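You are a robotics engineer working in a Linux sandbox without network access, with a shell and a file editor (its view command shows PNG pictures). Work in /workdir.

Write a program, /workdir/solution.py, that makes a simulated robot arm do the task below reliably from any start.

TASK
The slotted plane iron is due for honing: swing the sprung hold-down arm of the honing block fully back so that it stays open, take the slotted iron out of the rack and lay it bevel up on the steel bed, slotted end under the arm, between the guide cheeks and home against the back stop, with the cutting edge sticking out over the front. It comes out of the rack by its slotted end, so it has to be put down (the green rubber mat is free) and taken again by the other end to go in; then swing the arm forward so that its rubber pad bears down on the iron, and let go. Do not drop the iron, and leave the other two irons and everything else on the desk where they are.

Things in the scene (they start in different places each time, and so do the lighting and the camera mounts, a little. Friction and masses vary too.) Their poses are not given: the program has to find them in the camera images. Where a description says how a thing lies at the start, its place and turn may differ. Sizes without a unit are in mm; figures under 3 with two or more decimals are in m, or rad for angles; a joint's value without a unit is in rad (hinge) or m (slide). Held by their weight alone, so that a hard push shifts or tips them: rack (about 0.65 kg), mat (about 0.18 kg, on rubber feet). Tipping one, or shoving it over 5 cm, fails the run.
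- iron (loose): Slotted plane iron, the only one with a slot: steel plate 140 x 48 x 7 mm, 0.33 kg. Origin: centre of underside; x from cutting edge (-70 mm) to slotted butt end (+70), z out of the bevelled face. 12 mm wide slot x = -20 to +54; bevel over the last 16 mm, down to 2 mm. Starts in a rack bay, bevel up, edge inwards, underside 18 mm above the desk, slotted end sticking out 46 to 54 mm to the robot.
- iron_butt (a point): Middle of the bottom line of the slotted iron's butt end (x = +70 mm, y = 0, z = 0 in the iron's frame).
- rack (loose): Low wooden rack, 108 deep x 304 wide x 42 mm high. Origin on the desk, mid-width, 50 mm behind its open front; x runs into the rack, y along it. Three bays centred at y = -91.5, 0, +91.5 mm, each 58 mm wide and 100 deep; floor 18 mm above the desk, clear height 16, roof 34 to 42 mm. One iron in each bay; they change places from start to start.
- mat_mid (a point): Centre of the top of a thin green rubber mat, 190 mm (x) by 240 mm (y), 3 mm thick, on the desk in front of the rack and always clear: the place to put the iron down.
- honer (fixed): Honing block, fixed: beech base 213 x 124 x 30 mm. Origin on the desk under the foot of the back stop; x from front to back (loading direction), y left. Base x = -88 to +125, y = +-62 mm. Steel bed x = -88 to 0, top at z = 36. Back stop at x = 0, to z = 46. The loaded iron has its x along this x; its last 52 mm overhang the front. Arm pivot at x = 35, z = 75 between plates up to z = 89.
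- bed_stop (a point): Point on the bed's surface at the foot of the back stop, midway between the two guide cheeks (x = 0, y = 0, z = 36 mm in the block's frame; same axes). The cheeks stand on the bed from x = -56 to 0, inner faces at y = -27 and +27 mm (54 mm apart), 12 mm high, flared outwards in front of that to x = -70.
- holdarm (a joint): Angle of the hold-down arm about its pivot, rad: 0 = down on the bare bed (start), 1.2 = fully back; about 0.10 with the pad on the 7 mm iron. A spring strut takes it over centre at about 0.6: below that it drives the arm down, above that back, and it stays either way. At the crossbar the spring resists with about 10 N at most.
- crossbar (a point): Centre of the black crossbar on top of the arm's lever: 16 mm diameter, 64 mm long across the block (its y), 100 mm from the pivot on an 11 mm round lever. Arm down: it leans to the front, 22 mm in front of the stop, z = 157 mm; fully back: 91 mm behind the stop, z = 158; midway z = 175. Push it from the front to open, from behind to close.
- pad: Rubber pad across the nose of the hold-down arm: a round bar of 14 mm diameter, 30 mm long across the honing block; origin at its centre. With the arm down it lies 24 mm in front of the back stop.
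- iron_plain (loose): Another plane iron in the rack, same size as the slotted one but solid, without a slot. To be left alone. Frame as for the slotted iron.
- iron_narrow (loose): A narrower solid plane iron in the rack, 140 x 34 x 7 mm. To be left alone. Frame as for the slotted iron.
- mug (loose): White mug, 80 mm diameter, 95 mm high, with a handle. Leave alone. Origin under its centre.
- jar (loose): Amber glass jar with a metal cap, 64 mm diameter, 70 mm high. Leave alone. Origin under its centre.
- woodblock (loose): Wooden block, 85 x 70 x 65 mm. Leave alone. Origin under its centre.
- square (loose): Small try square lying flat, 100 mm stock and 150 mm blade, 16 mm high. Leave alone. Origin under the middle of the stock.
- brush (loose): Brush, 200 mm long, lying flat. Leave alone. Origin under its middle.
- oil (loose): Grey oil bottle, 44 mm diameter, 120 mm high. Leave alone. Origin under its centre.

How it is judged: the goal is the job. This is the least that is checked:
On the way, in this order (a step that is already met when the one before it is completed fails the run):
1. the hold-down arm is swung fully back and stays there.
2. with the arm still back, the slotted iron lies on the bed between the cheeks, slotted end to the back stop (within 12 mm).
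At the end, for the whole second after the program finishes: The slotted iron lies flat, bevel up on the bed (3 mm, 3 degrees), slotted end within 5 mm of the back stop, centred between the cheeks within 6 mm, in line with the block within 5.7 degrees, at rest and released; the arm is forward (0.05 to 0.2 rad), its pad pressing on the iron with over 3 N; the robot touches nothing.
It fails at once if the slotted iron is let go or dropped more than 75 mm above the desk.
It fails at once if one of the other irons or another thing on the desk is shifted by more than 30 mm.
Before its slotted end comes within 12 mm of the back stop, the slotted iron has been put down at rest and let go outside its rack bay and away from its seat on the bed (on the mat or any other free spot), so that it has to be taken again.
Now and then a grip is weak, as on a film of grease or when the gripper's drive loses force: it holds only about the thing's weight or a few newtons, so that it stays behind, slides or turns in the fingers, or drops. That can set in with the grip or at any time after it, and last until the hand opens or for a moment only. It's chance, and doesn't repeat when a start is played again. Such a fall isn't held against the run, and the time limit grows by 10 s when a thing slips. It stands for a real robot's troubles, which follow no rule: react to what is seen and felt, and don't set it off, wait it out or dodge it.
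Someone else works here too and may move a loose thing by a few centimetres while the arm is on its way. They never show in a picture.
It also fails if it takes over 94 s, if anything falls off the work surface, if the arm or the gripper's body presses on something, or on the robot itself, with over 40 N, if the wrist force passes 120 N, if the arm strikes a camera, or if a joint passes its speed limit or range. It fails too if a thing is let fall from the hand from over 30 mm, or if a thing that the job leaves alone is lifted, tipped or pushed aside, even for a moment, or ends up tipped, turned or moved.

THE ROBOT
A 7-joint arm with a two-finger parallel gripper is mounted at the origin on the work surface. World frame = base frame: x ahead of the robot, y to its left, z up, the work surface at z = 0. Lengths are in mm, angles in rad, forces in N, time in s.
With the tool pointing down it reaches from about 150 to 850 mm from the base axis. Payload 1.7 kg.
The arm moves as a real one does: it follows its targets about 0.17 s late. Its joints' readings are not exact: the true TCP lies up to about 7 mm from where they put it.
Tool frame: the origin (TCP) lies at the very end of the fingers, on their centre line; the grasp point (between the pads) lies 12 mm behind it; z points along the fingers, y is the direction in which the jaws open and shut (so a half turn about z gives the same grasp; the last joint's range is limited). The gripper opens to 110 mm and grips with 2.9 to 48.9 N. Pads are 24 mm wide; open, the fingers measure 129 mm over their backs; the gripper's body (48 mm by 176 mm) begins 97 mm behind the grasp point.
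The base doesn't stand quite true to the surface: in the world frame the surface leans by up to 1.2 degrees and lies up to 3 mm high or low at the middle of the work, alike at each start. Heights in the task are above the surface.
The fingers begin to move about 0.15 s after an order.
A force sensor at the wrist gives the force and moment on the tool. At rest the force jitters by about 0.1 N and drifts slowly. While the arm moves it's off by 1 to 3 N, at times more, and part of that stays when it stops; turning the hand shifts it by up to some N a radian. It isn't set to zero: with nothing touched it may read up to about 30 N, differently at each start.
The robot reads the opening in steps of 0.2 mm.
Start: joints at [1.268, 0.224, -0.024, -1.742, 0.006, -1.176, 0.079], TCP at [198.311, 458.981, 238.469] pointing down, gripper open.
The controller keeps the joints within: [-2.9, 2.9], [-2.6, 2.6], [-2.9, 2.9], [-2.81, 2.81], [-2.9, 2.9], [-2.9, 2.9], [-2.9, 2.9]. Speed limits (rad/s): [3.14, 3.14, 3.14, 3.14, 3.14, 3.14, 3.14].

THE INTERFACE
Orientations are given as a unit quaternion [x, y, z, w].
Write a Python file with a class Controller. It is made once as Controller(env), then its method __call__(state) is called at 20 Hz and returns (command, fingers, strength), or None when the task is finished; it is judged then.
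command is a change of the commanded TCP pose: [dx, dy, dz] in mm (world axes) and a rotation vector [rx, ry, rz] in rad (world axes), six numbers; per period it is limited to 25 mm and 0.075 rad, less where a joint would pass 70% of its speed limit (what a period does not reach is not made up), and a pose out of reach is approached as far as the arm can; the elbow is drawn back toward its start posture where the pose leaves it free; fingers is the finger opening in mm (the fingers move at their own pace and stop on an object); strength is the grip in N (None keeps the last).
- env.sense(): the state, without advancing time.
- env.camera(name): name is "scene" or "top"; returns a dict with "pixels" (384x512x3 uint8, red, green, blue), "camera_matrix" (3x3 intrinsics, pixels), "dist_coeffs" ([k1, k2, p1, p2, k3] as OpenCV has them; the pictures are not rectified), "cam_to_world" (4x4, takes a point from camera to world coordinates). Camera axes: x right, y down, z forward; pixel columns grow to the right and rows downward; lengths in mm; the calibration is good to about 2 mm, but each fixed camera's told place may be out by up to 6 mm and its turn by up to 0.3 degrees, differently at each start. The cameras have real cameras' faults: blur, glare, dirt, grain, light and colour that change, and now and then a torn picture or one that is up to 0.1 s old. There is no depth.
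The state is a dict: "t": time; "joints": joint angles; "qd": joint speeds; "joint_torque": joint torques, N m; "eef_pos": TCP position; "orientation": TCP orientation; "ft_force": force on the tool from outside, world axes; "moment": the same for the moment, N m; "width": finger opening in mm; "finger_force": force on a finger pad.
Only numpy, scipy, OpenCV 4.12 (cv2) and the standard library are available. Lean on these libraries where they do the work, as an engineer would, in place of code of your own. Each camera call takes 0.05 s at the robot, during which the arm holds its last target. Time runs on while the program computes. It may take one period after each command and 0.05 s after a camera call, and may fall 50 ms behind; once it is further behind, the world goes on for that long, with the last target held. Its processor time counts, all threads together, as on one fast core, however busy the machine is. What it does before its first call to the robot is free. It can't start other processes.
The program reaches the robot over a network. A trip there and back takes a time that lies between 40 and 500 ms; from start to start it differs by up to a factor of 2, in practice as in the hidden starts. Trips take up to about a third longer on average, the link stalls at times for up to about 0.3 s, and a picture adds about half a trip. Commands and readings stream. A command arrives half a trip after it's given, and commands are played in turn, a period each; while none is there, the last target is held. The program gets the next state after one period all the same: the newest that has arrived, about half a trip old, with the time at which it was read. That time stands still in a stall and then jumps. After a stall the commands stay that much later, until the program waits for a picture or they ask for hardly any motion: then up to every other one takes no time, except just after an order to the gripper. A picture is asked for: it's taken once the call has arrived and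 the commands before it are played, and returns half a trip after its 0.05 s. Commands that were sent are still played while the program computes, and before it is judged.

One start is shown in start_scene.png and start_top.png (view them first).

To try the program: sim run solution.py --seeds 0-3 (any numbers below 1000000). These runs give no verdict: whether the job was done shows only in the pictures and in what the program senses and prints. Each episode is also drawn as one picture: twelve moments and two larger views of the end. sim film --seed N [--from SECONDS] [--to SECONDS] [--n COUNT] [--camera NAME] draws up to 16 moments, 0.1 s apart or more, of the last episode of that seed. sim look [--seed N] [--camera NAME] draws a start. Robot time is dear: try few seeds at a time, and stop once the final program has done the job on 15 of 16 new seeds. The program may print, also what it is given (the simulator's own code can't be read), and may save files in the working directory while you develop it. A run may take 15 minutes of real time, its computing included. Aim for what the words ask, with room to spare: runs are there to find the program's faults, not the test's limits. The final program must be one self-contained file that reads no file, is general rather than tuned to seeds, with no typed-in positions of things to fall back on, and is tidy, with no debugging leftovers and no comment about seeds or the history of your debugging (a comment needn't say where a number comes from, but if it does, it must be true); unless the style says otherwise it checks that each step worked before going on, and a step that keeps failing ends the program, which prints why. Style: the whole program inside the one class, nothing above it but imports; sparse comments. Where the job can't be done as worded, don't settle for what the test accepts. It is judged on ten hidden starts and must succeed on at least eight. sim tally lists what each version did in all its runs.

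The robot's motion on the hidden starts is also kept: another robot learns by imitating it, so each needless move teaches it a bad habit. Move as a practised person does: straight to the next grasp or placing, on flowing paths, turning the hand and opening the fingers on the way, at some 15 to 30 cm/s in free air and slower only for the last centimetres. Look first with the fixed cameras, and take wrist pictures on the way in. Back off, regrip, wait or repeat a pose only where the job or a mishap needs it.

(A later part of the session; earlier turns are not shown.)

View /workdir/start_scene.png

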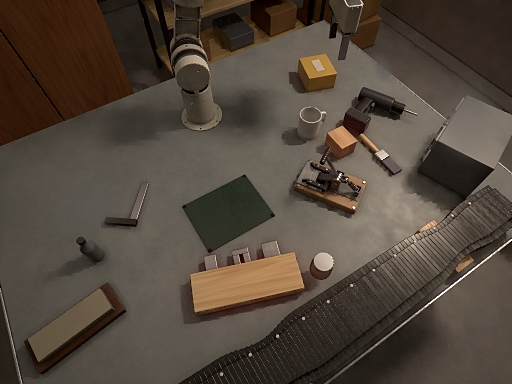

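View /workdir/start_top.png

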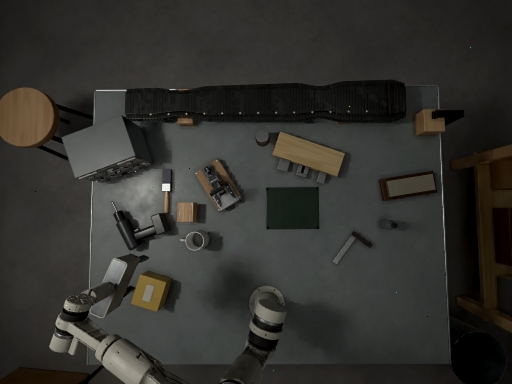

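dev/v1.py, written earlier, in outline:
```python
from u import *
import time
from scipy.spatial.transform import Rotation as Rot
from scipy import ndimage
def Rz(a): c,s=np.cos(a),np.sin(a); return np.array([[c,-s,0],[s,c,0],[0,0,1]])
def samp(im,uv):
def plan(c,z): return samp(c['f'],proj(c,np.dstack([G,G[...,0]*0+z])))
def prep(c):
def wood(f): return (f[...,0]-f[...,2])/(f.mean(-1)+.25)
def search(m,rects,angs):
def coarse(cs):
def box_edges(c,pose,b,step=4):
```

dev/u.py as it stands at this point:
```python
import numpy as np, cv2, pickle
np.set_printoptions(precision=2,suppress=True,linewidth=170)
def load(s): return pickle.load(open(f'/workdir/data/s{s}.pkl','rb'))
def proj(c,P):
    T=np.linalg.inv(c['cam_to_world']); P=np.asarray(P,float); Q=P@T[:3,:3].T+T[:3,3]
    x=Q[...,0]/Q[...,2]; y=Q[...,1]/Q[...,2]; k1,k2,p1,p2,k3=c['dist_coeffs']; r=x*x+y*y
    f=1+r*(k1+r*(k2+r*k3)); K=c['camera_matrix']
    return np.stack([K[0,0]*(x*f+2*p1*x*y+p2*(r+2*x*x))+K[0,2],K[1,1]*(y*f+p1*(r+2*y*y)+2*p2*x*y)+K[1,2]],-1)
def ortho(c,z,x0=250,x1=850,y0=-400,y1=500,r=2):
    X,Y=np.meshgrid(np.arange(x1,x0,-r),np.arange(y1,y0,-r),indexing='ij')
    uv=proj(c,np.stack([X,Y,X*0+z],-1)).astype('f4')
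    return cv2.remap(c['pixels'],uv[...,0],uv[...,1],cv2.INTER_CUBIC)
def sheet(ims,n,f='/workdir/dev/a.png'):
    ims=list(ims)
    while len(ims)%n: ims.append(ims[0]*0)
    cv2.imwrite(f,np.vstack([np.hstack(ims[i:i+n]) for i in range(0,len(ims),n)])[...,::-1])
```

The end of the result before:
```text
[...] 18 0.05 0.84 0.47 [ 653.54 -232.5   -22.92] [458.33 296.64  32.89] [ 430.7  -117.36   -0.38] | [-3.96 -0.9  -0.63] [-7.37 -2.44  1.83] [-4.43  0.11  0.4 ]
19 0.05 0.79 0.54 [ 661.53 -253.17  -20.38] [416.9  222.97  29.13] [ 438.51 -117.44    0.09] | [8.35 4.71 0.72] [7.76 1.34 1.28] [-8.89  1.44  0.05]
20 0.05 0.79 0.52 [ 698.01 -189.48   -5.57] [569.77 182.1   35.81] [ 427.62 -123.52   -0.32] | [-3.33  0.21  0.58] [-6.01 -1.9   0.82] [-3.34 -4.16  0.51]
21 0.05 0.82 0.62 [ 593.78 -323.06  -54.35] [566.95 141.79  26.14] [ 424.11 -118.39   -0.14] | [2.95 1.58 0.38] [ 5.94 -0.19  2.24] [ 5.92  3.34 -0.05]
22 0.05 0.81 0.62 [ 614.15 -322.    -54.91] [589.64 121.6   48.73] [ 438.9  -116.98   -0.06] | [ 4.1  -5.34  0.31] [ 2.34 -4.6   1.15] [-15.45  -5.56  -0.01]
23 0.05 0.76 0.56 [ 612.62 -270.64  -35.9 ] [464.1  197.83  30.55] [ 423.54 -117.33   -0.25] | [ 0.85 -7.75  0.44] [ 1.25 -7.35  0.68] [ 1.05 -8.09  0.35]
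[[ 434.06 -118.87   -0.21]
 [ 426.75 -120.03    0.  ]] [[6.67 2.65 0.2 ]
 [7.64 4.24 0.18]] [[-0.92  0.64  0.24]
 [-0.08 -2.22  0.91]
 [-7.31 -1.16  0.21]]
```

```bash
cd /workdir/dev; cat > av.py <<'E'
from v1 import *
R=pickle.load(open('R.pkl','rb'))
def crop(c,p,z,xr,yr,r=.4):
    X,Y=np.meshgrid(np.arange(*xr,r),np.arange(yr[1],yr[0],-r)); P=np.stack([X,Y,X*0+z],-1)@Rz(p[2]).T+np.r_[p[:2],0]
    return samp(c['f'],proj(c,P))
out=[]
for k,n in enumerate(('scene','top')):
  for z in (30,48):
    a=np.mean([crop(prep(load(s)[n][0]),R[s][k,1],z,(-130,150),(-110,110)) for s in range(24)],0)
    a=(a*120).clip(0,255).astype('u1').copy()
    q=lambda x,y:(int((x+130)/.4),int((110-y)/.4))
    if z==30: cv2.rectangle(a,q(-88,-62),q(125,62),(0,255,0))
    else: cv2.rectangle(a,q(-56,-27),q(0,27),(0,255,0)); cv2.line(a,q(-70,-50),q(-70,50),(255,0,0))
    out.append(a)
sheet(out,2)
E
python3 av.py
```

View /workdir/dev/a.png

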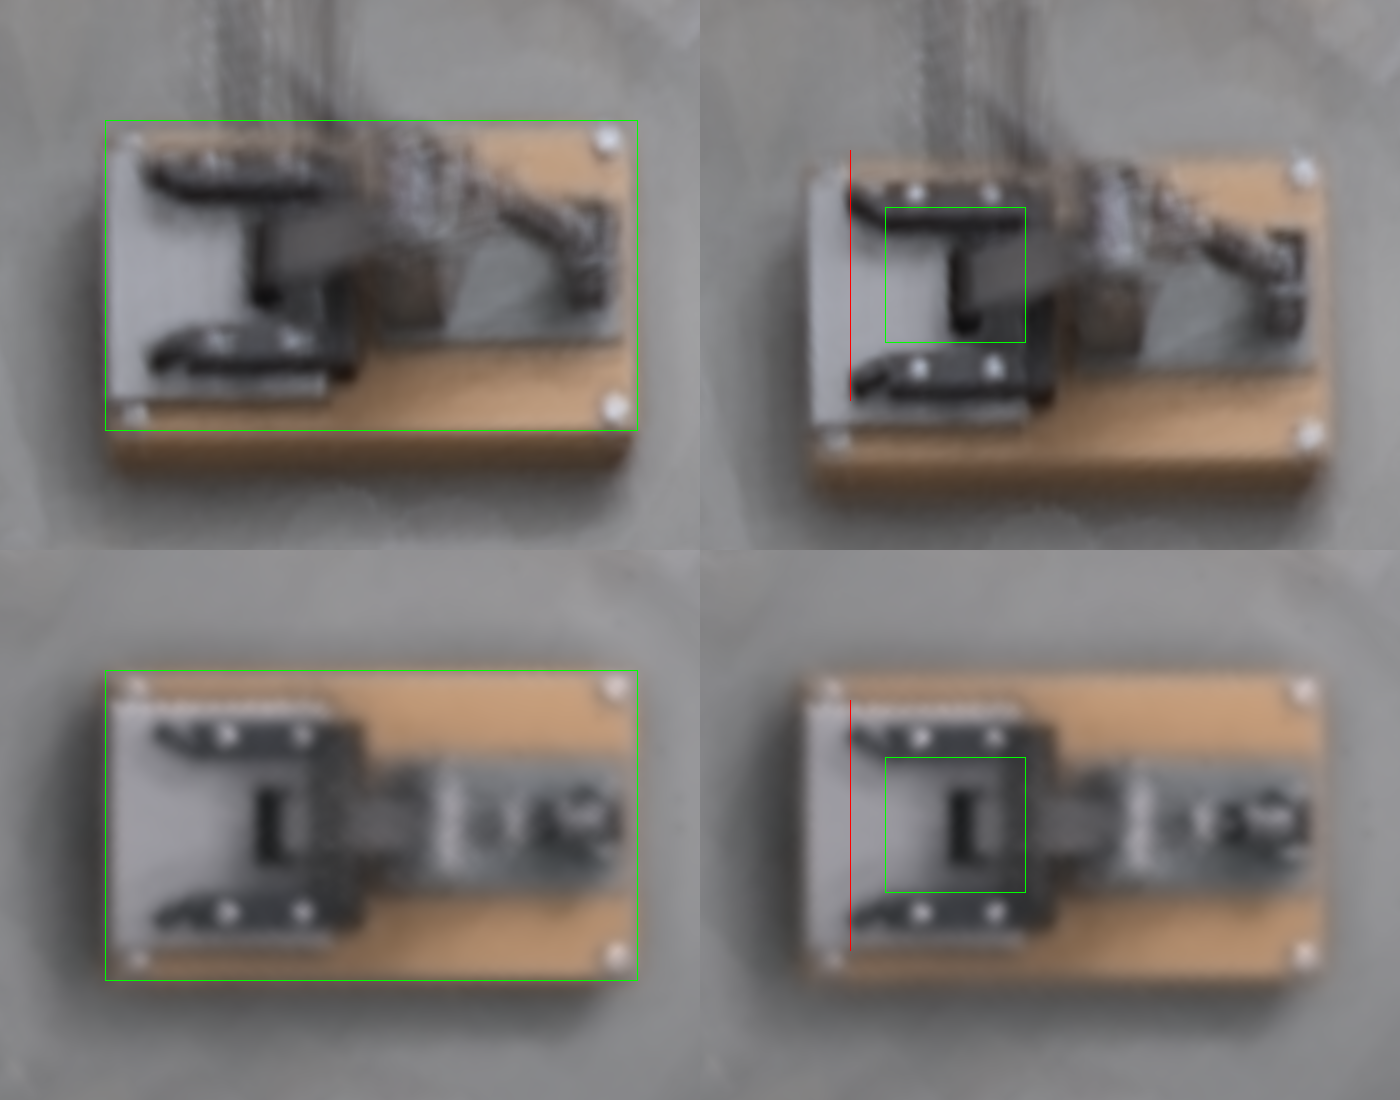

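```bash
cd /workdir/dev; cat > ex1.py <<'E'
import numpy as np, pickle
from scipy.spatial.transform import Rotation as Rot
def Rz(a): c,s=np.cos(a),np.sin(a); return np.array([[c,-s,0],[s,c,0],[0,0,1]])
class Controller:
    def __init__(s, env):
        s.env=env; s.g=s.main(); s.log=[]; s.pics=[]; s.w=110; s.f=20; s.tag=''
    def __call__(s, st):
        s.st=st
        if not s.log:
            M=Rot.from_quat(st['orientation']).as_matrix(); s.p=np.r_[st['eef_pos'],np.arctan2(M[1,0],M[0,0])]
        try: p=next(s.g)
        except StopIteration:
            pickle.dump((s.log,s.pics),open('/workdir/data/ex.pkl','wb')); return None
        d=p-s.p; s.p=p.copy(); s.log.append(dict(st,cmd=s.p,tag=s.tag,w=s.w))
        return np.r_[d[:3],0,0,d[3]],s.w,s.f
    def go(s,*legs):
        P=[s.p]
        for q,v in legs:
            q=np.array(q,float); n=int(max(np.linalg.norm((q-P[-1])[:3])/v,abs(q[3]-P[-1][3])/1.2)*20)+1
            P+=list(np.linspace(P[-1],q,n+1)[1:])
        P=np.array([P[0]]*6+P+[P[-1]]*6)
        for i in range(len(P)-6): yield P[i:i+7].mean(0)
    def wait(s,n):
        for i in range(n): yield s.p
    def pic(s,n):
        yield from s.wait(8)
        s.pics.append((n,s.env.camera('scene'),s.env.camera('top'),s.st))
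    def touch(s):
        yield from s.wait(8); f=s.st['ft_force']; s.tag='touch'
        while s.st['ft_force'][2]-f[2]<3 and s.p[2]>-20: yield s.p+[0,0,-.5,0]
        yield from s.wait(10); print('touch',s.p,s.st['eef_pos'],s.st['ft_force']-f); s.tag=''
    def main(s):
        np.set_printoptions(precision=2,suppress=True)
        h=np.array([606,125.5,np.radians(55.7)]); r=np.array([655.5,-192.5,np.radians(-30.6)])
        H=lambda x,y,z,a=0: np.r_[Rz(h[2])@[x,y,z]+np.r_[h[:2],0],h[2]+a]
        K=lambda x,y,z,a=0: np.r_[Rz(r[2])@[x,y,z]+np.r_[r[:2],0],r[2]+a]
        yield from s.pic('start'); s.w=0; s.tag='fly'
        yield from s.go((H(-90,0,200),250),(H(-60,0,145),150))
        yield from s.pic('front'); s.tag='push'
        yield from s.go((H(-42,0,145),50),(H(-15,0,157),50),(H(35,0,162),50))
        yield from s.wait(10); yield from s.pic('pushed'); s.w=74; s.tag='fly'
        yield from s.go((H(-60,0,175),200),(K(-80,91.5,120),250),(K(-80,91.5,45),150))
        yield from s.pic('hover')
        yield from s.go((K(-80,91.5,18),50))
        yield from s.pic('grasp')
        yield from s.go((K(-80,91.5,60),150),([430,-120,40,-.5],200),([430,-120,14,-.5],100))
        yield from s.touch(); yield from s.pic('mat')
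        s.tag='turn'
        yield from s.go(([430,-120,30,-.5],100),([430,-120,30,-1.6],200)); yield from s.pic('mat2')
        yield from s.go((H(-170,0,60,-np.pi),200)); yield from s.pic('load')
        yield from s.go((H(-170,0,14,-np.pi),100)); yield from s.touch()
        s.tag='limit'
        yield from s.go((H(-170,0,100,-np.pi),200),([400,100,100,-2.4],200),([400,100,100,-2.9],200)); yield from s.wait(30); yield from s.pic('limit')
E
cd ..; sim run dev/ex1.py --seeds 1; cd dev; python3 -c "
from u import *
from scipy.spatial.transform import Rotation as Rot
L,P=pickle.load(open('../data/ex.pkl','rb'))
for i,l in enumerate(L):
    if i%(2 if l['tag'] in('touch','push','limit') else 5)==0:
        M=Rot.from_quat(l['orientation']).as_matrix()
        print('%.2f'%l['t'],l['tag'],l['cmd'],l['eef_pos']-l['cmd'][:3],'%.2f'%np.arctan2(M[1,0],M[0,0]),l['ft_force']-L[0]['ft_force'],l['moment']-L[0]['moment'],'%.0f'%l['width'],l['joints'] if l['tag'] in ('limit','turn') else '')
" | sed 's/  */ /g'
```

```text
seed 1: ran (31.9 s)
  peaks (forces smoothed over 0.04 s; joint_speed as a share of its limit): {'wrist_N': 37.34, 'joint_speed': 0.54}
  printed:
    touch [ 430.  -120.    -0.5   -0.5] [ 430.2  -120.08    2.25] [-5.94  5.53 31.16]
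    touch [510.2  -14.94  -5.    -2.17] [510.63 -14.53  -3.95] [-3.12  2.25 19.24]
seed 1 drawn, picture: /workdir/pics/film_27_1.png
1 run
0.00 [198.24 458.95 238.44 1.16] [0. 0. 0.] 1.16 [0. 0. 0.] [0. 0. 0.] 110 
0.21 [198.24 458.95 238.44 1.16] [0. 0.02 0.02] 1.16 [-0.08 0.02 -0.02] [-0.01 0.01 -0.01] 110 
0.80 fly [201.72 454.98 238.06 1.16] [-3.47 4. 0.4 ] 1.16 [ 0.06 0.03 -0. ] [-0.01 0. -0. ] 110 
1.05 fly [230.7 421.88 234.94 1.15] [-30.36 35.48 3.97] 1.17 [-1.14 0.46 0.96] [0.05 0.04 0. ] 98 
1.30 fly [271.27 375.54 230.57 1.12] [-46.65 53.86 5.28] 1.15 [-0.88 0.28 1.88] [ 0.02 0.02 -0.01] 58 
1.54 fly [311.84 329.2 226.21 1.1 ] [-49.92 57.94 5.88] 1.13 [-0.53 0.48 0.48] [ 0. 0.01 -0.01] 19 
1.79 fly [352.42 282.86 221.84 1.08] [-52.45 60.68 6.17] 1.11 [-1.88 1.5 0.9 ] [0.01 0.01 0. ] 0 
2.05 fly [392.99 236.52 217.47 1.06] [-51.57 59.64 6.95] 1.09 [-0.57 0.55 0.57] [-0. 0.01 -0.01] 0 
2.30 fly [433.56 190.17 213.1 1.04] [-52.71 58.9 6.1 ] 1.06 [1.61 0.73 0.38] [-0. 0.02 -0. ] 0 
2.55 fly [474.14 143.83 208.74 1.02] [-52.91 59.07 6.19] 1.04 [-0.37 0.72 -1.2 ] [ 0. 0.02 -0. ] 0 
2.80 fly [514.71 97.49 204.37 0.99] [-52.75 59.31 6.26] 1.02 [-0.69 -0.59 2.04] [ 0. 0.03 -0.01] 0 
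3.03 fly [549.94 61.46 195.51 0.98] [-49.93 51.05 11.27] 1.00 [ 0.39 -0.9 -0.2 ] [-0. 0.01 -0.02] 0 
3.29 fly [564.67 64.92 169.44 0.97] [-25.39 3.75 30.87] 0.98 [ 0.97 0.72 -0.93] [-0.03 -0.01 -0.01] 0 
3.55 fly [571.38 74.75 147.62 0.97] [-10.67 -13.17 30.32] 0.97 [-0.86 -0. -1.01] [-0.01 0.03 -0.01] 0 
3.80 fly [572.19 75.93 145. 0.97] [-2.49 -2.49 7.99] 0.97 [ 0.74 -0.16 -0.13] [ 0.02 0.01 -0.01] 0 
4.04 fly [572.19 75.93 145. 0.97] [-0.15 0.02 0.67] 0.97 [-0.3 0.31 0.08] [ 0.01 0.02 -0.01] 0 
4.10 push [572.19 75.93 145. 0.97] [-0.03 -0.02 0.16] 0.97 [-0.42 0.03 -0.16] [ 0.01 0.02 -0.02] 0 
4.58 push [572.73 76.73 145. 0.97] [-0.46 -0.85 -0. ] 0.97 [ 0.01 -0.05 0.09] [ 0.01 0.02 -0.01] 0 
4.67 push [574. 78.59 145. 0.97] [-1.72 -2.68 0.01] 0.97 [-0.29 -0.27 -0.15] [ 0.01 0.02 -0.01] 0 
4.77 push [575.99 81.51 145. 0.97] [-3.56 -5.34 0.01] 0.97 [-0.09 0. -0.01] [ 0. 0.01 -0.01] 0 
4.87 push [578.53 85.23 145. 0.97] [-5.82 -8.15 -0.26] 0.97 [ 0.07 -0.07 0.03] [ 0.01 0.01 -0.03] 0 
4.97 push [581.06 88.95 145.43 0.97] [-6.99 -9.76 -0.19] 0.97 [-0.57 -0.69 0.53] [-0. 0.04 -0.02] 0 
5.08 push [583.6 92.66 146.43 0.97] [ -7.13 -10.48 -0.69] 0.97 [-0.65 0.13 0.01] [ 0.01 0.02 -0.01] 0 
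5.17 push [586.14 96.38 148. 0.97] [ -7.5 -11.07 -2.34] 0.97 [-0.39 -0.45 0.19] [ 0. 0.02 -0.01] 0 
5.28 push [588.67 100.1 150. 0.97] [ -7.57 -11.04 -4.15] 0.97 [-2.24 -3.82 0.12] [-0.99 0.64 -0.05] 0 
5.37 push [591.21 103.81 152. 0.97] [-10.05 -14.69 -6.01] 0.97 [-6.08 -7.64 -0.66] [-1.57 1.28 -0.07] 0 
5.47 push [593.74 107.53 154. 0.97] [-11.4 -16.97 -7. ] 0.97 [-8.1 -7.44 -0.9 ] [-1.32 1.44 0.01] 0 
5.58 push [596.31 111.3 155.67 0.97] [-11.95 -17.88 -6.48] 0.97 [-9.99 -9.87 4.9 ] [-2.08 2.25 0.01] 0 
5.67 push [598.92 115.12 156.91 0.97] [-12.23 -18.44 -5.22] 0.97 [-12.1 -9.86 7.35] [-2.04 2.58 0.03] 0 
5.78 push [601.57 119.01 157.71 0.97] [-12.4 -18.84 -3.64] 0.97 [-13.79 -9.1 10.05] [-1.94 2.83 0.04] 0 
5.88 push [604.26 122.94 158.19 0.97] [-12.55 -19.21 -1.97] 0.97 [-15.07 -9.19 13.21] [-1.8 3.1 0.05] 0 
5.97 push [606.94 126.88 158.67 0.97] [-12.2 -19.18 -0.58] 0.97 [-15.52 -8.49 13.99] [-1.61 2.98 0.06] 0 
6.08 push [609.62 130.81 159.14 0.97] [-10.82 -18.39 0.06] 0.97 [-10.08 -7.73 12.23] [-1.34 2.15 0.03] 0 
6.17 push [612.31 134.74 159.62 0.97] [ -9.47 -17.41 0.15] 0.97 [-7.31 -5.61 8.67] [-1.06 1.41 0.01] 0 
6.27 push [614.99 138.68 160.1 0.97] [ -8.75 -16.88 -0.03] 0.97 [-4.62 -4.35 7.14] [-0.85 0.9 0. ] 0 
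6.37 push [617.67 142.61 160.57 0.97] [ -8.07 -16. -0.27] 0.97 [-3.01 -3.08 3.47] [-0.62 0.47 -0.01] 0 
6.47 push [620.36 146.55 161.05 0.97] [ -7.46 -14.14 -1.02] 0.97 [ 0.08 -2.41 0.53] [-0.4 0.03 -0.04] 0 
6.58 push [622.85 150.2 161.49 0.97] [ -7.46 -12.02 -1.5 ] 0.97 [-0.96 0.11 0.63] [-0.03 0.01 -0.02] 0 
6.67 push [624.57 152.73 161.8 0.97] [-7.14 -9.8 -1.6 ] 0.97 [-0.62 -0.54 0.47] [ 0.02 0.02 -0.01] 0 
6.76 push [625.53 154.13 161.97 0.97] [-5.71 -7.65 -1.26] 0.97 [ 0.01 -0.16 0.38] [ 0.01 0.02 -0.01] 0 
6.86 push [625.72 154.41 162. 0.97] [-3.46 -4.62 -0.76] 0.97 [-0.02 0.78 -0.22] [ 0.02 0.01 -0.02] 0 
6.97 push [625.72 154.41 162. 0.97] [-1.43 -1.79 -0.37] 0.97 [-0.62 0.19 0.2 ] [ 0.02 0.01 -0.02] 0 
7.07 push [625.72 154.41 162. 0.97] [-0.61 -0.26 -0.18] 0.97 [ 0.2 -0.29 -0.08] [ 0.01 0.01 -0.01] 0 
7.17 push [625.72 154.41 162. 0.97] [-0.39 0.84 -0.07] 0.97 [-0.33 0.12 -0.07] [ 0.02 0.02 -0.02] 0 
7.27 push [625.72 154.41 162. 0.97] [-0.27 0.82 -0.13] 0.97 [-0.16 -0.38 -0.05] [ 0.01 0.02 -0.01] 0 
7.38 push [625.72 154.41 162. 0.97] [-0.01 0.5 -0.21] 0.97 [-0.46 -0.14 0.03] [ 0.01 0.02 -0.02] 0 
7.47 push [625.72 154.41 162. 0.97] [ 0.2 0.33 -0.27] 0.97 [-0.11 -0.34 0.38] [ 0. 0.02 -0.02] 0 
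7.58 push [625.72 154.41 162. 0.97] [ 0.41 0.22 -0.36] 0.97 [-0.3 -0.2 0.05] [ 0.01 0.02 -0.02] 0 
7.67 push [625.72 154.41 162. 0.97] [ 0.57 0.21 -0.22] 0.97 [-0.19 -0.34 0.08] [ 0.01 0.02 -0.01] 0 
8.28 fly [621.13 147.69 163.11 0.97] [ 4.62 6.73 -1.07] 0.97 [-0.32 -0.11 0.01] [ 0.01 0.02 -0.01] 0 
8.52 fly [598.96 115.17 168.5 0.97] [23.47 35.08 -5.98] 0.97 [-0.41 0.51 0.05] [ 0.04 -0.01 -0.02] 19 
8.77 fly [578.79 77.75 172.07 0.92] [25.28 45.28 -4.79] 0.97 [ 0.56 -0.24 -0.12] [ 0.02 0.02 -0.01] 59 
9.03 fly [583.92 47.29 164.42 0.68] [-1.64 37.06 7.95] 0.93 [-0.83 -0.98 -0.48] [ 0. 0.05 -0.01] 74 
9.28 fly [595.66 18.64 153.85 0.39] [-13.9 33.93 13.18] 0.73 [-0.53 0.45 0.66] [ 0.01 0.06 -0.02] 74 
9.52 fly [607.4 -10. 143.27 0.1 ] [-15.63 35.72 13.81] 0.47 [-1.54 -0.1 -0.07] [ 0.03 0.04 -0.03] 74 
9.78 fly [619.13 -38.65 132.69 -0.19] [-15.35 34.87 13.45] 0.17 [-1.08 -0.84 1.46] [ 0.06 0.04 -0.03] 74 
10.03 fly [629.86 -64.83 120.1 -0.45] [-14.36 32.46 15.48] -0.12 [-0.59 -0.2 -0.12] [ 0.07 0.02 -0.02] 74 
10.26 fly [633.22 -73.02 92.73 -0.53] [-7.07 14.87 32.09] -0.38 [-0.1 -0.76 2.22] [ 0.06 0.02 -0.01] 74 
10.53 fly [633.22 -73.02 59.61 -0.53] [-0.08 -0.9 41.47] -0.52 [-1.27 -1.56 0.37] [0.06 0.01 0.01] 74 
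10.78 fly [633.22 -73.02 45. -0.53] [-0.14 0.2 21.91] -0.53 [-2.49 1.67 -0.3 ] [0.1 0.02 0.01] 74 
11.03 fly [633.22 -73.02 45. -0.53] [-0.23 0.08 2.53] -0.53 [-2.1 0.07 0.03] [0.09 0.03 0.01] 74 
11.62 fly [633.22 -73.02 44.65 -0.53] [ 0.09 -0.05 0.37] -0.53 [-1.51 0.24 -0.06] [0.09 0.02 0. ] 74 
11.88 fly [633.22 -73.02 37.64 -0.53] [0.15 0.05 7.02] -0.53 [-1.73 0.3 0.43] [0.08 0.02 0.01] 74 
12.12 fly [633.22 -73.02 25.36 -0.53] [ 0.63 0.01 15.28] -0.53 [-1.22 0.7 -0.14] [0.1 0.01 0.01] 74 
12.38 fly [633.22 -73.02 18.35 -0.53] [0.1 0.01 9.85] -0.53 [-1.56 -0.2 -0.18] [0.09 0.01 0.01] 74 
12.62 fly [633.22 -73.02 18. -0.53] [-0.07 0.02 1.58] -0.53 [-1.51 0.38 0.25] [0.09 0.02 0.02] 74 
12.88 fly [633.22 -73.02 18. -0.53] [-0.15 0.01 -0.53] -0.53 [-1.32 0.49 0.02] [0.09 0.03 0.01] 74 
13.47 fly [633.22 -73.02 33. -0.53] [ 0.15 0.02 -14.79] -0.53 [-1.64 0.07 0.11] [0.09 0.03 0.01] 74 
13.72 fly [619.39 -76.21 55.64 -0.53] [ 12.57 3.31 -25.83] -0.53 [-2. -0. -1.07] [0.1 0.03 0.01] 74 
13.96 fly [575.16 -86.44 54.29 -0.52] [49.07 11.06 -1.16] -0.53 [-1.04 1.58 0.93] [ 0.09 -0.04 0.01] 74 
14.22 fly [526.77 -97.63 49.52 -0.52] [58.69 14.45 5.93] -0.52 [-1.93 -0.61 1.26] [0.09 0.01 0.01] 74 
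14.47 fly [ 478.39 -108.81 44.76 -0.51] [59.31 14.43 6.39] -0.52 [-1.87 2.97 -0.55] [0.09 0.03 0.01] 74 
14.72 fly [ 438.29 -118.08 37.1 -0.5 ] [51.09 12.45 9.33] -0.51 [-1.96 0.3 0.34] [0.1 0.02 0.01] 74 
14.96 fly [ 430. -120. 20.19 -0.5 ] [17.53 4.61 20.01] -0.50 [-2.53 -0.82 -0.39] [0.08 0.06 0. ] 74 
15.22 fly [ 430. -120. 14. -0.5] [ 1.7 -0.26 11.11] -0.50 [-2.36 0.17 -0.92] [ 0.09 0.04 -0. ] 74 
15.46 fly [ 430. -120. 14. -0.5] [ 0.14 -0.15 1.03] -0.50 [-1.6 0.3 -0.04] [0.09 0.02 0. ] 74 
15.62 touch [ 430. -120. 13.5 -0.5] [0.27 0.05 0.8 ] -0.50 [-1.48 0.24 0.04] [0.08 0.02 0.01] 74 
15.72 touch [ 430. -120. 12.5 -0.5] [0.25 0.18 1.66] -0.50 [-1.38 0.36 -0.09] [0.09 0.03 0. ] 74 
15.81 touch [ 430. -120. 11.5 -0.5] [0.18 0.18 2.59] -0.50 [-1.41 0.47 0.05] [0.09 0.03 0.01] 74 
15.91 touch [ 430. -120. 10.5 -0.5] [0.25 0.1 3.39] -0.50 [-1.52 0.46 0.05] [0.09 0.02 0.01] 74 
16.01 touch [ 430. -120. 9.5 -0.5] [0.23 0.08 3.64] -0.50 [-1.49 -0.08 0.08] [0.09 0.02 0.01] 74 
16.12 touch [ 430. -120. 8.5 -0.5] [0.13 0.07 3.53] -0.50 [-1.85 -0. -0.2 ] [ 0.09 0.03 -0. ] 74 
16.22 touch [ 430. -120. 7.5 -0.5] [0.08 0.05 3.49] -0.50 [-1.88 0.08 -0.03] [0.09 0.02 0.01] 74 
16.32 touch [ 430. -120. 6.5 -0.5] [0.07 0.04 3.48] -0.50 [-1.29 0.66 0.25] [0.09 0.01 0.01] 74 
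16.42 touch [ 430. -120. 5.5 -0.5] [0.07 0.04 3.48] -0.50 [-1.6 0.4 -0.05] [0.09 0.02 0.01] 74 
16.52 touch [ 430. -120. 4.5 -0.5] [0.07 0.03 3.48] -0.50 [-1.89 0.19 -0.05] [0.08 0.02 0. ] 74 
16.62 touch [ 430. -120. 3.5 -0.5] [0.07 0.03 3.49] -0.50 [-1.23 0.39 0.2 ] [0.09 0.02 0.01] 74 
16.71 touch [ 430. -120. 2.5 -0.5] [0.07 0.03 3.57] -0.50 [-1.59 0.4 -0.04] [0.09 0.02 0. ] 74 
16.82 touch [ 430. -120. 1.5 -0.5] [0.07 0.03 3.49] -0.50 [-1.72 0.51 0.03] [0.1 0.03 0. ] 74 
16.92 touch [ 430. -120. 0.5 -0.5] [0.07 0.03 3.49] -0.50 [-1.16 0.25 0.33] [0.09 0.02 0. ] 74 
17.01 touch [ 430. -120. -0.5 -0.5] [0.08 0.03 3.58] -0.50 [-1.48 0.21 0.24] [0.09 0.02 0.01] 74 
17.12 touch [ 430. -120. -0.5 -0.5] [ 0.09 -0.01 3.02] -0.50 [-2.87 2.37 13.3 ] [ 0.06 0.61 -0.09] 74 
17.20 touch [ 430. -120. -0.5 -0.5] [ 0.12 -0.04 2.92] -0.50 [-4.45 3.73 20.44] [ 0.08 1.1 -0.17] 74 
17.31 touch [ 430. -120. -0.5 -0.5] [ 0.16 -0.07 2.79] -0.50 [-6.18 5.26 28.64] [ 0.08 1.63 -0.26] 74 
17.41 touch [ 430. -120. -0.5 -0.5] [ 0.18 -0.08 2.76] -0.50 [-7.23 5.58 30.2 ] [ 0.11 1.85 -0.3 ] 74 
17.52 touch [ 430. -120. -0.5 -0.5] [ 0.2 -0.08 2.75] -0.50 [-7.42 5.77 31.21] [ 0.12 1.96 -0.32] 74 
17.72 [ 430. -120. -0.5 -0.5] [ 0.2 -0.09 2.73] -0.50 [-7.61 6.11 32.82] [ 0.13 2.02 -0.32] 74 
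17.96 turn [ 430. -120. -0.5 -0.5] [ 0.21 -0.09 2.7 ] -0.50 [-8. 6.46 34.24] [ 0.12 2.13 -0.35] 74 [-0.12 0.48 -0.06 -2.1 0.06 -0.57 0.27]
18.58 turn [ 430. -120. 8.84 -0.5 ] [ 0.22 -0.1 -6.66] -0.50 [-8.34 6.7 35.98] [ 0.14 2.23 -0.36] 74 [-0.13 0.48 -0.06 -2.1 0.05 -0.57 0.27]
18.82 turn [ 430. -120. 26.27 -0.55] [ -1. 0.23 -21.13] -0.50 [-1.47 0.34 -0.14] [0.1 0.03 0.02] 74 [-0.13 0.47 -0.06 -2.1 0.05 -0.57 0.27]
19.07 turn [ 430. -120. 30. -0.79] [ 0.01 -0.16 -7.91] -0.53 [-2.01 -0.48 -0.28] [0.1 0.02 0.02] 74 [-0.12 0.44 -0.07 -2.09 0.05 -0.61 0.3 ]
19.32 turn [ 430. -120. 30. -1.08] [ 0.44 -0.24 0.09] -0.72 [-1. -0.49 0.03] [0.1 0.01 0.03] 74 [-0.08 0.43 -0.12 -2.08 0.08 -0.63 0.46]
19.58 turn [ 430. -120. 30. -1.37] [ 0.39 -0.14 0.89] -1.01 [-1.78 0.28 -0.43] [0.11 0.01 0.06] 74 [-0.03 0.45 -0.18 -2.06 0.13 -0.64 0.71]
19.83 turn [ 430. -120. 30. -1.58] [ 0.36 -0.08 0.86] -1.30 [-0.49 0.81 0.12] [ 0.12 -0.01 0.09] 74 [ 0.02 0.46 -0.24 -2.05 0.18 -0.65 0.96]
20.07 turn [ 430. -120. 30. -1.6] [ 0.37 -0.15 0.84] -1.52 [-2.57 1.47 0.2 ] [ 0.11 -0.03 0.11] 74 [ 0.05 0.48 -0.28 -2.04 0.21 -0.65 1.15]
20.32 turn [ 430. -120. 30. -1.6] [ 0.5 -0.24 0.56] -1.59 [-1.48 1.29 -0.17] [ 0.1 -0.04 0.12] 74 [ 0.05 0.48 -0.28 -2.04 0.21 -0.65 1.22]
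20.93 turn [ 438.18 -109.28 33.06 -1.66] [ -8.1 -10.76 -3.02] -1.60 [-1.46 1.05 0.01] [ 0.1 -0.03 0.12] 74 [ 0.03 0.47 -0.26 -2.05 0.19 -0.65 1.25]
21.17 turn [464.37 -74.97 42.86 -1.84] [-29.68 -37.81 -10.89] -1.65 [-2.45 0.97 -1.26] [ 0.08 -0.01 0.13] 74 [ 0.05 0.47 -0.25 -2.04 0.19 -0.66 1.31]
21.42 turn [493.01 -37.45 53.57 -2.05] [-34.9 -45.88 -12.66] -1.80 [-1.42 1.74 0.6 ] [ 0.09 -0.05 0.15] 74 [ 0.13 0.48 -0.27 -1.99 0.2 -0.7 1.54]
21.68 turn [509.38 -16.01 59.69 -2.16] [-22. -29.04 -7.97] -2.00 [-0.63 2.4 0.42] [ 0.11 -0.07 0.15] 74 [ 0.22 0.5 -0.29 -1.92 0.21 -0.75 1.81]
21.93 turn [510.2 -14.94 60. -2.17] [-3.75 -4.93 -1.13] -2.14 [-1.06 1.57 -0.42] [ 0.13 -0.08 0.16] 74 [ 0.27 0.52 -0.3 -1.87 0.21 -0.78 2. ]
22.18 turn [510.2 -14.94 60. -2.17] [-0.63 -0.01 -0.61] -2.17 [-1.05 2.08 -0.34] [ 0.1 -0.06 0.17] 74 [ 0.27 0.52 -0.28 -1.86 0.2 -0.79 2.05]
22.77 turn [510.2 -14.94 50.14 -2.17] [ 0.14 -0.03 9.71] -2.17 [-1.2 1.79 0.51] [ 0.09 -0.06 0.17] 74 [ 0.25 0.51 -0.26 -1.86 0.18 -0.79 2.07]
23.02 turn [510.2 -14.94 27.8 -2.17] [ 0.71 0.15 25.4 ] -2.17 [-0.69 2.13 0.39] [ 0.09 -0.06 0.17] 74 [ 0.24 0.52 -0.24 -1.87 0.17 -0.77 2.08]
23.27 turn [510.2 -14.94 14.66 -2.17] [ 0.02 0.02 17.38] -2.17 [-1.32 2.3 -0.26] [ 0.1 -0.06 0.17] 74 [ 0.21 0.55 -0.21 -1.89 0.16 -0.72 2.08]
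23.51 turn [510.2 -14.94 14. -2.17] [-0.24 -0.05 2.9 ] -2.17 [-0.65 1.57 -0.43] [ 0.09 -0.06 0.16] 74 [ 0.2 0.57 -0.19 -1.9 0.16 -0.69 2.08]
23.77 touch [510.2 -14.94 13.5 -2.17] [-0.13 -0.05 0.17] -2.17 [-0.74 1.81 0.08] [ 0.09 -0.06 0.18] 74 
23.87 touch [510.2 -14.94 12.5 -2.17] [-0.21 -0.02 0.95] -2.17 [-1.13 1.93 0.16] [ 0.09 -0.06 0.17] 74 
23.97 touch [510.2 -14.94 11.5 -2.17] [-0.06 0. 2.06] -2.17 [-0.77 2.19 0.38] [ 0.1 -0.05 0.16] 74 
24.06 touch [510.2 -14.94 10.5 -2.17] [0.07 0.02 2.73] -2.17 [-1.06 1.96 -0.08] [ 0.1 -0.06 0.17] 74 
24.17 touch [510.2 -14.94 9.5 -2.17] [0.08 0.03 2.92] -2.17 [-1.17 2. 0.15] [ 0.08 -0.06 0.17] 74 
24.27 touch [510.2 -14.94 8.5 -2.17] [0.17 0.05 3.18] -2.17 [-0.88 1.68 0.36] [ 0.1 -0.06 0.17] 74 
24.37 touch [510.2 -14.94 7.5 -2.17] [0.31 0.06 3.48] -2.17 [-0.89 1.73 0.04] [ 0.08 -0.06 0.17] 74 
24.46 touch [510.2 -14.94 6.5 -2.17] [0.43 0.07 3.81] -2.17 [-1.01 1.74 0.4 ] [ 0.09 -0.06 0.17] 74 
24.56 touch [510.2 -14.94 5.5 -2.17] [0.38 0.07 3.7 ] -2.17 [-1.43 1.9 0.01] [ 0.09 -0.06 0.17] 74 
24.67 touch [510.2 -14.94 4.5 -2.17] [0.24 0.05 3.34] -2.17 [-1.08 2.1 -0.03] [ 0.08 -0.06 0.17] 74 
24.76 touch [510.2 -14.94 3.5 -2.17] [0.15 0.04 3.26] -2.17 [-0.55 2.16 -0.4 ] [ 0.09 -0.07 0.18] 74 
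24.87 touch [510.2 -14.94 2.5 -2.17] [0.11 0.03 3.07] -2.17 [-1.19 1.92 0.19] [ 0.09 -0.06 0.17] 74 
24.97 touch [510.2 -14.94 1.5 -2.17] [0.09 0.03 3.02] -2.17 [-0.77 1.61 -0.3 ] [ 0.08 -0.06 0.17] 74 
25.07 touch [510.2 -14.94 0.5 -2.17] [0.08 0.02 3. ] -2.17 [-0.85 1.62 0.23] [ 0.08 -0.06 0.17] 74 
25.15 touch [510.2 -14.94 -0.5 -2.17] [0.07 0.02 3.16] -2.17 [-0.71 1.97 0.26] [ 0.08 -0.05 0.17] 74 
25.26 touch [510.2 -14.94 -1.5 -2.17] [0.07 0.02 3.08] -2.17 [-0.89 1.77 0.31] [ 0.09 -0.06 0.17] 74 
25.37 touch [510.2 -14.94 -2.5 -2.17] [0.07 0.03 2.99] -2.17 [-1.05 1.88 0.29] [ 0.09 -0.07 0.17] 74 
25.46 touch [510.2 -14.94 -3.5 -2.17] [0.07 0.03 3.07] -2.17 [-1.15 1.72 0.07] [ 0.09 -0.06 0.17] 74 
25.56 touch [510.2 -14.94 -4.5 -2.17] [0.08 0.02 3.09] -2.17 [-0.94 1.79 0.66] [ 0.1 -0.03 0.17] 74 
25.67 touch [510.2 -14.94 -5. -2.17] [0.18 0.03 2.75] -2.17 [-1.31 2.02 3.99] [0.19 0.19 0.17] 74 
25.77 touch [510.2 -14.94 -5. -2.17] [0.33 0.33 1.81] -2.17 [-1.09 3.08 0.5 ] [ 0.29 -0.07 0.14] 74 
25.86 touch [510.2 -14.94 -5. -2.17] [0.42 0.41 1.15] -2.17 [-2.77 3.79 13.28] [0.73 0.8 0.13] 74 
25.96 touch [510.2 -14.94 -5. -2.17] [0.43 0.4 1.07] -2.17 [-4.17 4.11 18.79] [0.91 1.31 0.15] 74 
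26.07 touch [510.2 -14.94 -5. -2.17] [0.43 0.4 1.05] -2.17 [-4.15 4.13 19.79] [0.94 1.35 0.16] 74 
26.17 limit [510.2 -14.94 -5. -2.17] [0.43 0.41 1.05] -2.17 [-3.87 4.06 19.32] [0.9 1.27 0.14] 74 [ 0.12 0.58 -0.08 -1.93 0.08 -0.64 2.16]
26.27 limit [510.2 -14.94 -0.91 -2.17] [ 0.43 0.41 -3.04] -2.17 [-3.5 3.93 19.05] [0.89 1.21 0.15] 74 [ 0.12 0.58 -0.08 -1.93 0.07 -0.64 2.16]
26.37 limit [510.2 -14.94 8.64 -2.17] [ 0.42 0.41 -12.59] -2.17 [-3.33 4. 18.36] [0.87 1.14 0.14] 74 [ 0.11 0.58 -0.08 -1.93 0.07 -0.64 2.16]
26.46 limit [510.2 -14.94 23.64 -2.17] [ 0.41 0.42 -27.4 ] -2.17 [-1.18 3.21 4.25] [0.43 0.15 0.13] 74 [ 0.11 0.58 -0.08 -1.93 0.07 -0.64 2.16]
26.56 limit [510.2 -14.94 42.73 -2.17] [ -0.49 0.16 -44.12] -2.17 [-1.56 1.49 -1.55] [ 0.1 -0.08 0.18] 74 [ 0.11 0.57 -0.08 -1.93 0.07 -0.64 2.16]
26.67 limit [510.2 -14.94 61.82 -2.17] [ -2.31 -0.03 -53.71] -2.17 [-1.82 2.16 -1.21] [ 0.08 -0.05 0.17] 74 [ 0.11 0.55 -0.08 -1.93 0.06 -0.67 2.17]
26.77 limit [509.22 -13.91 79.55 -2.17] [ -0.21 -0.86 -56.12] -2.17 [-1.31 1.08 1.29] [ 0.09 -0.08 0.17] 74 [ 0.11 0.53 -0.08 -1.92 0.06 -0.7 2.17]
26.80 limit [504.3 -8.78 91.82 -2.18] [ 5.07 -5.92 -62.52] -2.17 [-2.28 1.22 0.4 ] [ 0.09 -0.08 0.17] 74 [ 0.11 0.52 -0.08 -1.92 0.06 -0.71 2.17]
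26.97 limit [495.44 0.46 98.64 -2.2 ] [ 14.52 -15.15 -38.51] -2.17 [-1.17 2.3 1.29] [ 0.08 -0.07 0.17] 74 [ 0.11 0.47 -0.08 -1.9 0.05 -0.77 2.18]
27.07 limit [482.65 13.8 100. -2.23] [ 27.54 -27.93 -26.19] -2.17 [-1.22 2.47 0.81] [ 0.08 -0.09 0.17] 74 [ 0.12 0.45 -0.08 -1.89 0.05 -0.8 2.18]
27.17 limit [468.88 28.16 100. -2.26] [ 38.38 -40.12 -16.86] -2.18 [-0.78 1.57 -0.15] [ 0.05 -0.07 0.17] 74 [ 0.12 0.43 -0.08 -1.89 0.05 -0.82 2.2 ]
27.27 limit [455.1 42.53 100. -2.28] [ 47.53 -48.34 -7.52] -2.19 [-0.88 1.26 1.05] [ 0.06 -0.11 0.17] 74 [ 0.14 0.41 -0.08 -1.9 0.05 -0.84 2.22]
27.36 limit [441.33 56.9 100. -2.31] [ 52.75 -53.45 -2.39] -2.21 [-0.93 0.76 -0. ] [ 0.07 -0.11 0.17] 74 [ 0.16 0.38 -0.09 -1.92 0.04 -0.84 2.26]
27.47 limit [427.55 71.27 100. -2.34] [ 52.44 -53.75 -0.31] -2.24 [-1.56 1.97 -1.19] [ 0.07 -0.07 0.18] 74 [ 0.2 0.36 -0.09 -1.95 0.04 -0.84 2.32]
27.57 limit [414.76 84.61 100. -2.38] [ 51.71 -52.98 0.18] -2.26 [-0.76 1.62 0.09] [ 0.08 -0.07 0.18] 74 [ 0.24 0.34 -0.1 -1.98 0.04 -0.83 2.38]
27.66 limit [405.9 93.84 100. -2.44] [ 48.01 -49.08 0.34] -2.29 [-0.35 0.71 -0.82] [ 0.08 -0.07 0.18] 74 [ 0.27 0.32 -0.1 -2. 0.04 -0.82 2.44]
27.77 limit [400.98 98.97 100. -2.52] [ 38.03 -38.66 0.41] -2.32 [-1.56 1.59 -0.68] [ 0.09 -0.07 0.18] 74 [ 0.32 0.3 -0.1 -2.04 0.04 -0.81 2.51]
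27.85 limit [400. 100. 100. -2.62] [ 27.69 -27.91 0.43] -2.34 [-1.39 2.06 0.57] [ 0.1 -0.06 0.19] 74 [ 0.35 0.28 -0.1 -2.06 0.04 -0.8 2.57]
27.97 limit [400. 100. 100. -2.73] [ 14.11 -13.88 0.48] -2.39 [-1.52 2.17 -0.17] [ 0.11 -0.04 0.19] 74 [ 0.4 0.27 -0.1 -2.08 0.04 -0.79 2.66]
28.07 limit [400. 100. 100. -2.82] [ 6.26 -5.95 0.58] -2.46 [-0.33 2.07 -0.01] [ 0.09 -0.05 0.19] 74 [ 0.43 0.26 -0.11 -2.1 0.04 -0.79 2.75]
28.16 limit [400. 100. 100. -2.88] [ 1.52 -1.21 0.53] -2.53 [-1.17 3.64 0.21] [ 0.1 -0.06 0.19] 74 [ 0.48 0.26 -0.16 -2.1 0.06 -0.79 2.82]
28.27 limit [400. 100. 100. -2.9] [-1.45 0.23 -0.54] -2.64 [-0.91 1.21 -0.09] [ 0.07 -0.06 0.18] 74 [ 0.6 0.29 -0.3 -2.08 0.13 -0.79 2.87]
28.35 limit [400. 100. 100. -2.9] [-2.07 -0.83 -1.28] -2.72 [ 0.5 1.27 -0.58] [ 0.04 -0.08 0.18] 74 [ 0.72 0.33 -0.44 -2.05 0.2 -0.8 2.88]
28.47 limit [400. 100. 100. -2.9] [-1.96 -0.99 -1.37] -2.81 [0.48 1.61 0.31] [ 0.05 -0.09 0.18] 74 [ 0.84 0.39 -0.59 -2.03 0.3 -0.82 2.89]
28.57 limit [400. 100. 100. -2.9] [-1.48 -0.55 -0.92] -2.86 [-0.55 1.41 -0.06] [ 0.06 -0.08 0.19] 74 [ 0.89 0.42 -0.66 -2.01 0.35 -0.82 2.89]
28.67 limit [400. 100. 100. -2.9] [-1.12 -0.11 -0.48] -2.88 [-0.34 1.69 -0.07] [ 0.05 -0.08 0.19] 74 [ 0.92 0.43 -0.69 -2.01 0.37 -0.83 2.89]
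28.77 limit [400. 100. 100. -2.9] [-0.82 0.36 -0.19] -2.89 [-0.08 2.03 0.5 ] [ 0.05 -0.08 0.19] 74 [ 0.92 0.44 -0.7 -2.01 0.38 -0.83 2.89]
28.87 limit [400. 100. 100. -2.9] [-0.43 0.22 0.03] -2.89 [-0.19 1.75 0.27] [ 0.04 -0.08 0.19] 74 [ 0.92 0.44 -0.71 -2.01 0.38 -0.83 2.89]
28.97 limit [400. 100. 100. -2.9] [-0.19 -0.05 0.09] -2.89 [-0.27 1.73 -0.08] [ 0.05 -0.08 0.18] 74 [ 0.92 0.44 -0.71 -2. 0.39 -0.83 2.89]
29.06 limit [400. 100. 100. -2.9] [-0.09 -0.14 0.05] -2.89 [-0.28 1.94 -0.22] [ 0.05 -0.09 0.18] 74 [ 0.92 0.44 -0.71 -2. 0.39 -0.83 2.89]
29.17 limit [400. 100. 100. -2.9] [-0.06 -0.12 -0.03] -2.89 [-0.25 2.04 0.06] [ 0.05 -0.08 0.19] 74 [ 0.92 0.44 -0.71 -2. 0.39 -0.83 2.89]
29.27 limit [400. 100. 100. -2.9] [-0.06 -0.06 -0.07] -2.89 [-0.33 1.83 -0.06] [ 0.05 -0.09 0.18] 74 [ 0.92 0.44 -0.71 -2. 0.39 -0.83 2.89]
29.37 limit [400. 100. 100. -2.9] [-0.06 -0.01 -0.1 ] -2.89 [-0.36 2.2 -0.06] [ 0.05 -0.08 0.19] 74 [ 0.92 0.44 -0.71 -2. 0.39 -0.83 2.89]
29.46 limit [400. 100. 100. -2.9] [-0.06 0.02 -0.11] -2.89 [-0.15 1.97 0.08] [ 0.04 -0.08 0.18] 74 [ 0.92 0.44 -0.71 -2. 0.39 -0.83 2.89]
29.55 limit [400. 100. 100. -2.9] [-0.05 0.04 -0.11] -2.89 [-0.3 2.08 0.05] [ 0.05 -0.08 0.18] 74 [ 0.92 0.44 -0.71 -2. 0.39 -0.83 2.89]
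29.66 limit [400. 100. 100. -2.9] [-0.05 0.04 -0.11] -2.89 [-0.14 1.99 -0.04] [ 0.05 -0.08 0.18] 74 [ 0.92 0.44 -0.71 -2. 0.39 -0.83 2.89]
29.77 limit [400. 100. 100. -2.9] [-0.05 0.05 -0.11] -2.89 [-0.3 2.06 -0.08] [ 0.05 -0.09 0.18] 74 [ 0.92 0.44 -0.71 -2. 0.39 -0.83 2.89]
29.86 limit [400. 100. 100. -2.9] [-0.05 0.04 -0.1 ] -2.89 [-0.17 2.04 0.09] [ 0.05 -0.08 0.18] 74 [ 0.92 0.44 -0.71 -2. 0.39 -0.83 2.89]
29.96 limit [400. 100. 100. -2.9] [-0.05 0.04 -0.1 ] -2.89 [-0.25 2.02 -0.06] [ 0.05 -0.08 0.18] 74 [ 0.92 0.44 -0.71 -2. 0.39 -0.83 2.89]
30.07 limit [400. 100. 100. -2.9] [-0.04 0.04 -0.1 ] -2.89 [-0.27 1.91 -0.01] [ 0.05 -0.09 0.19] 74 [ 0.92 0.44 -0.71 -2. 0.39 -0.83 2.89]
30.17 limit [400. 100. 100. -2.9] [-0.04 0.04 -0.1 ] -2.89 [-0.16 1.94 -0.04] [ 0.05 -0.09 0.18] 74 [ 0.92 0.44 -0.71 -2. 0.39 -0.83 2.89]
```

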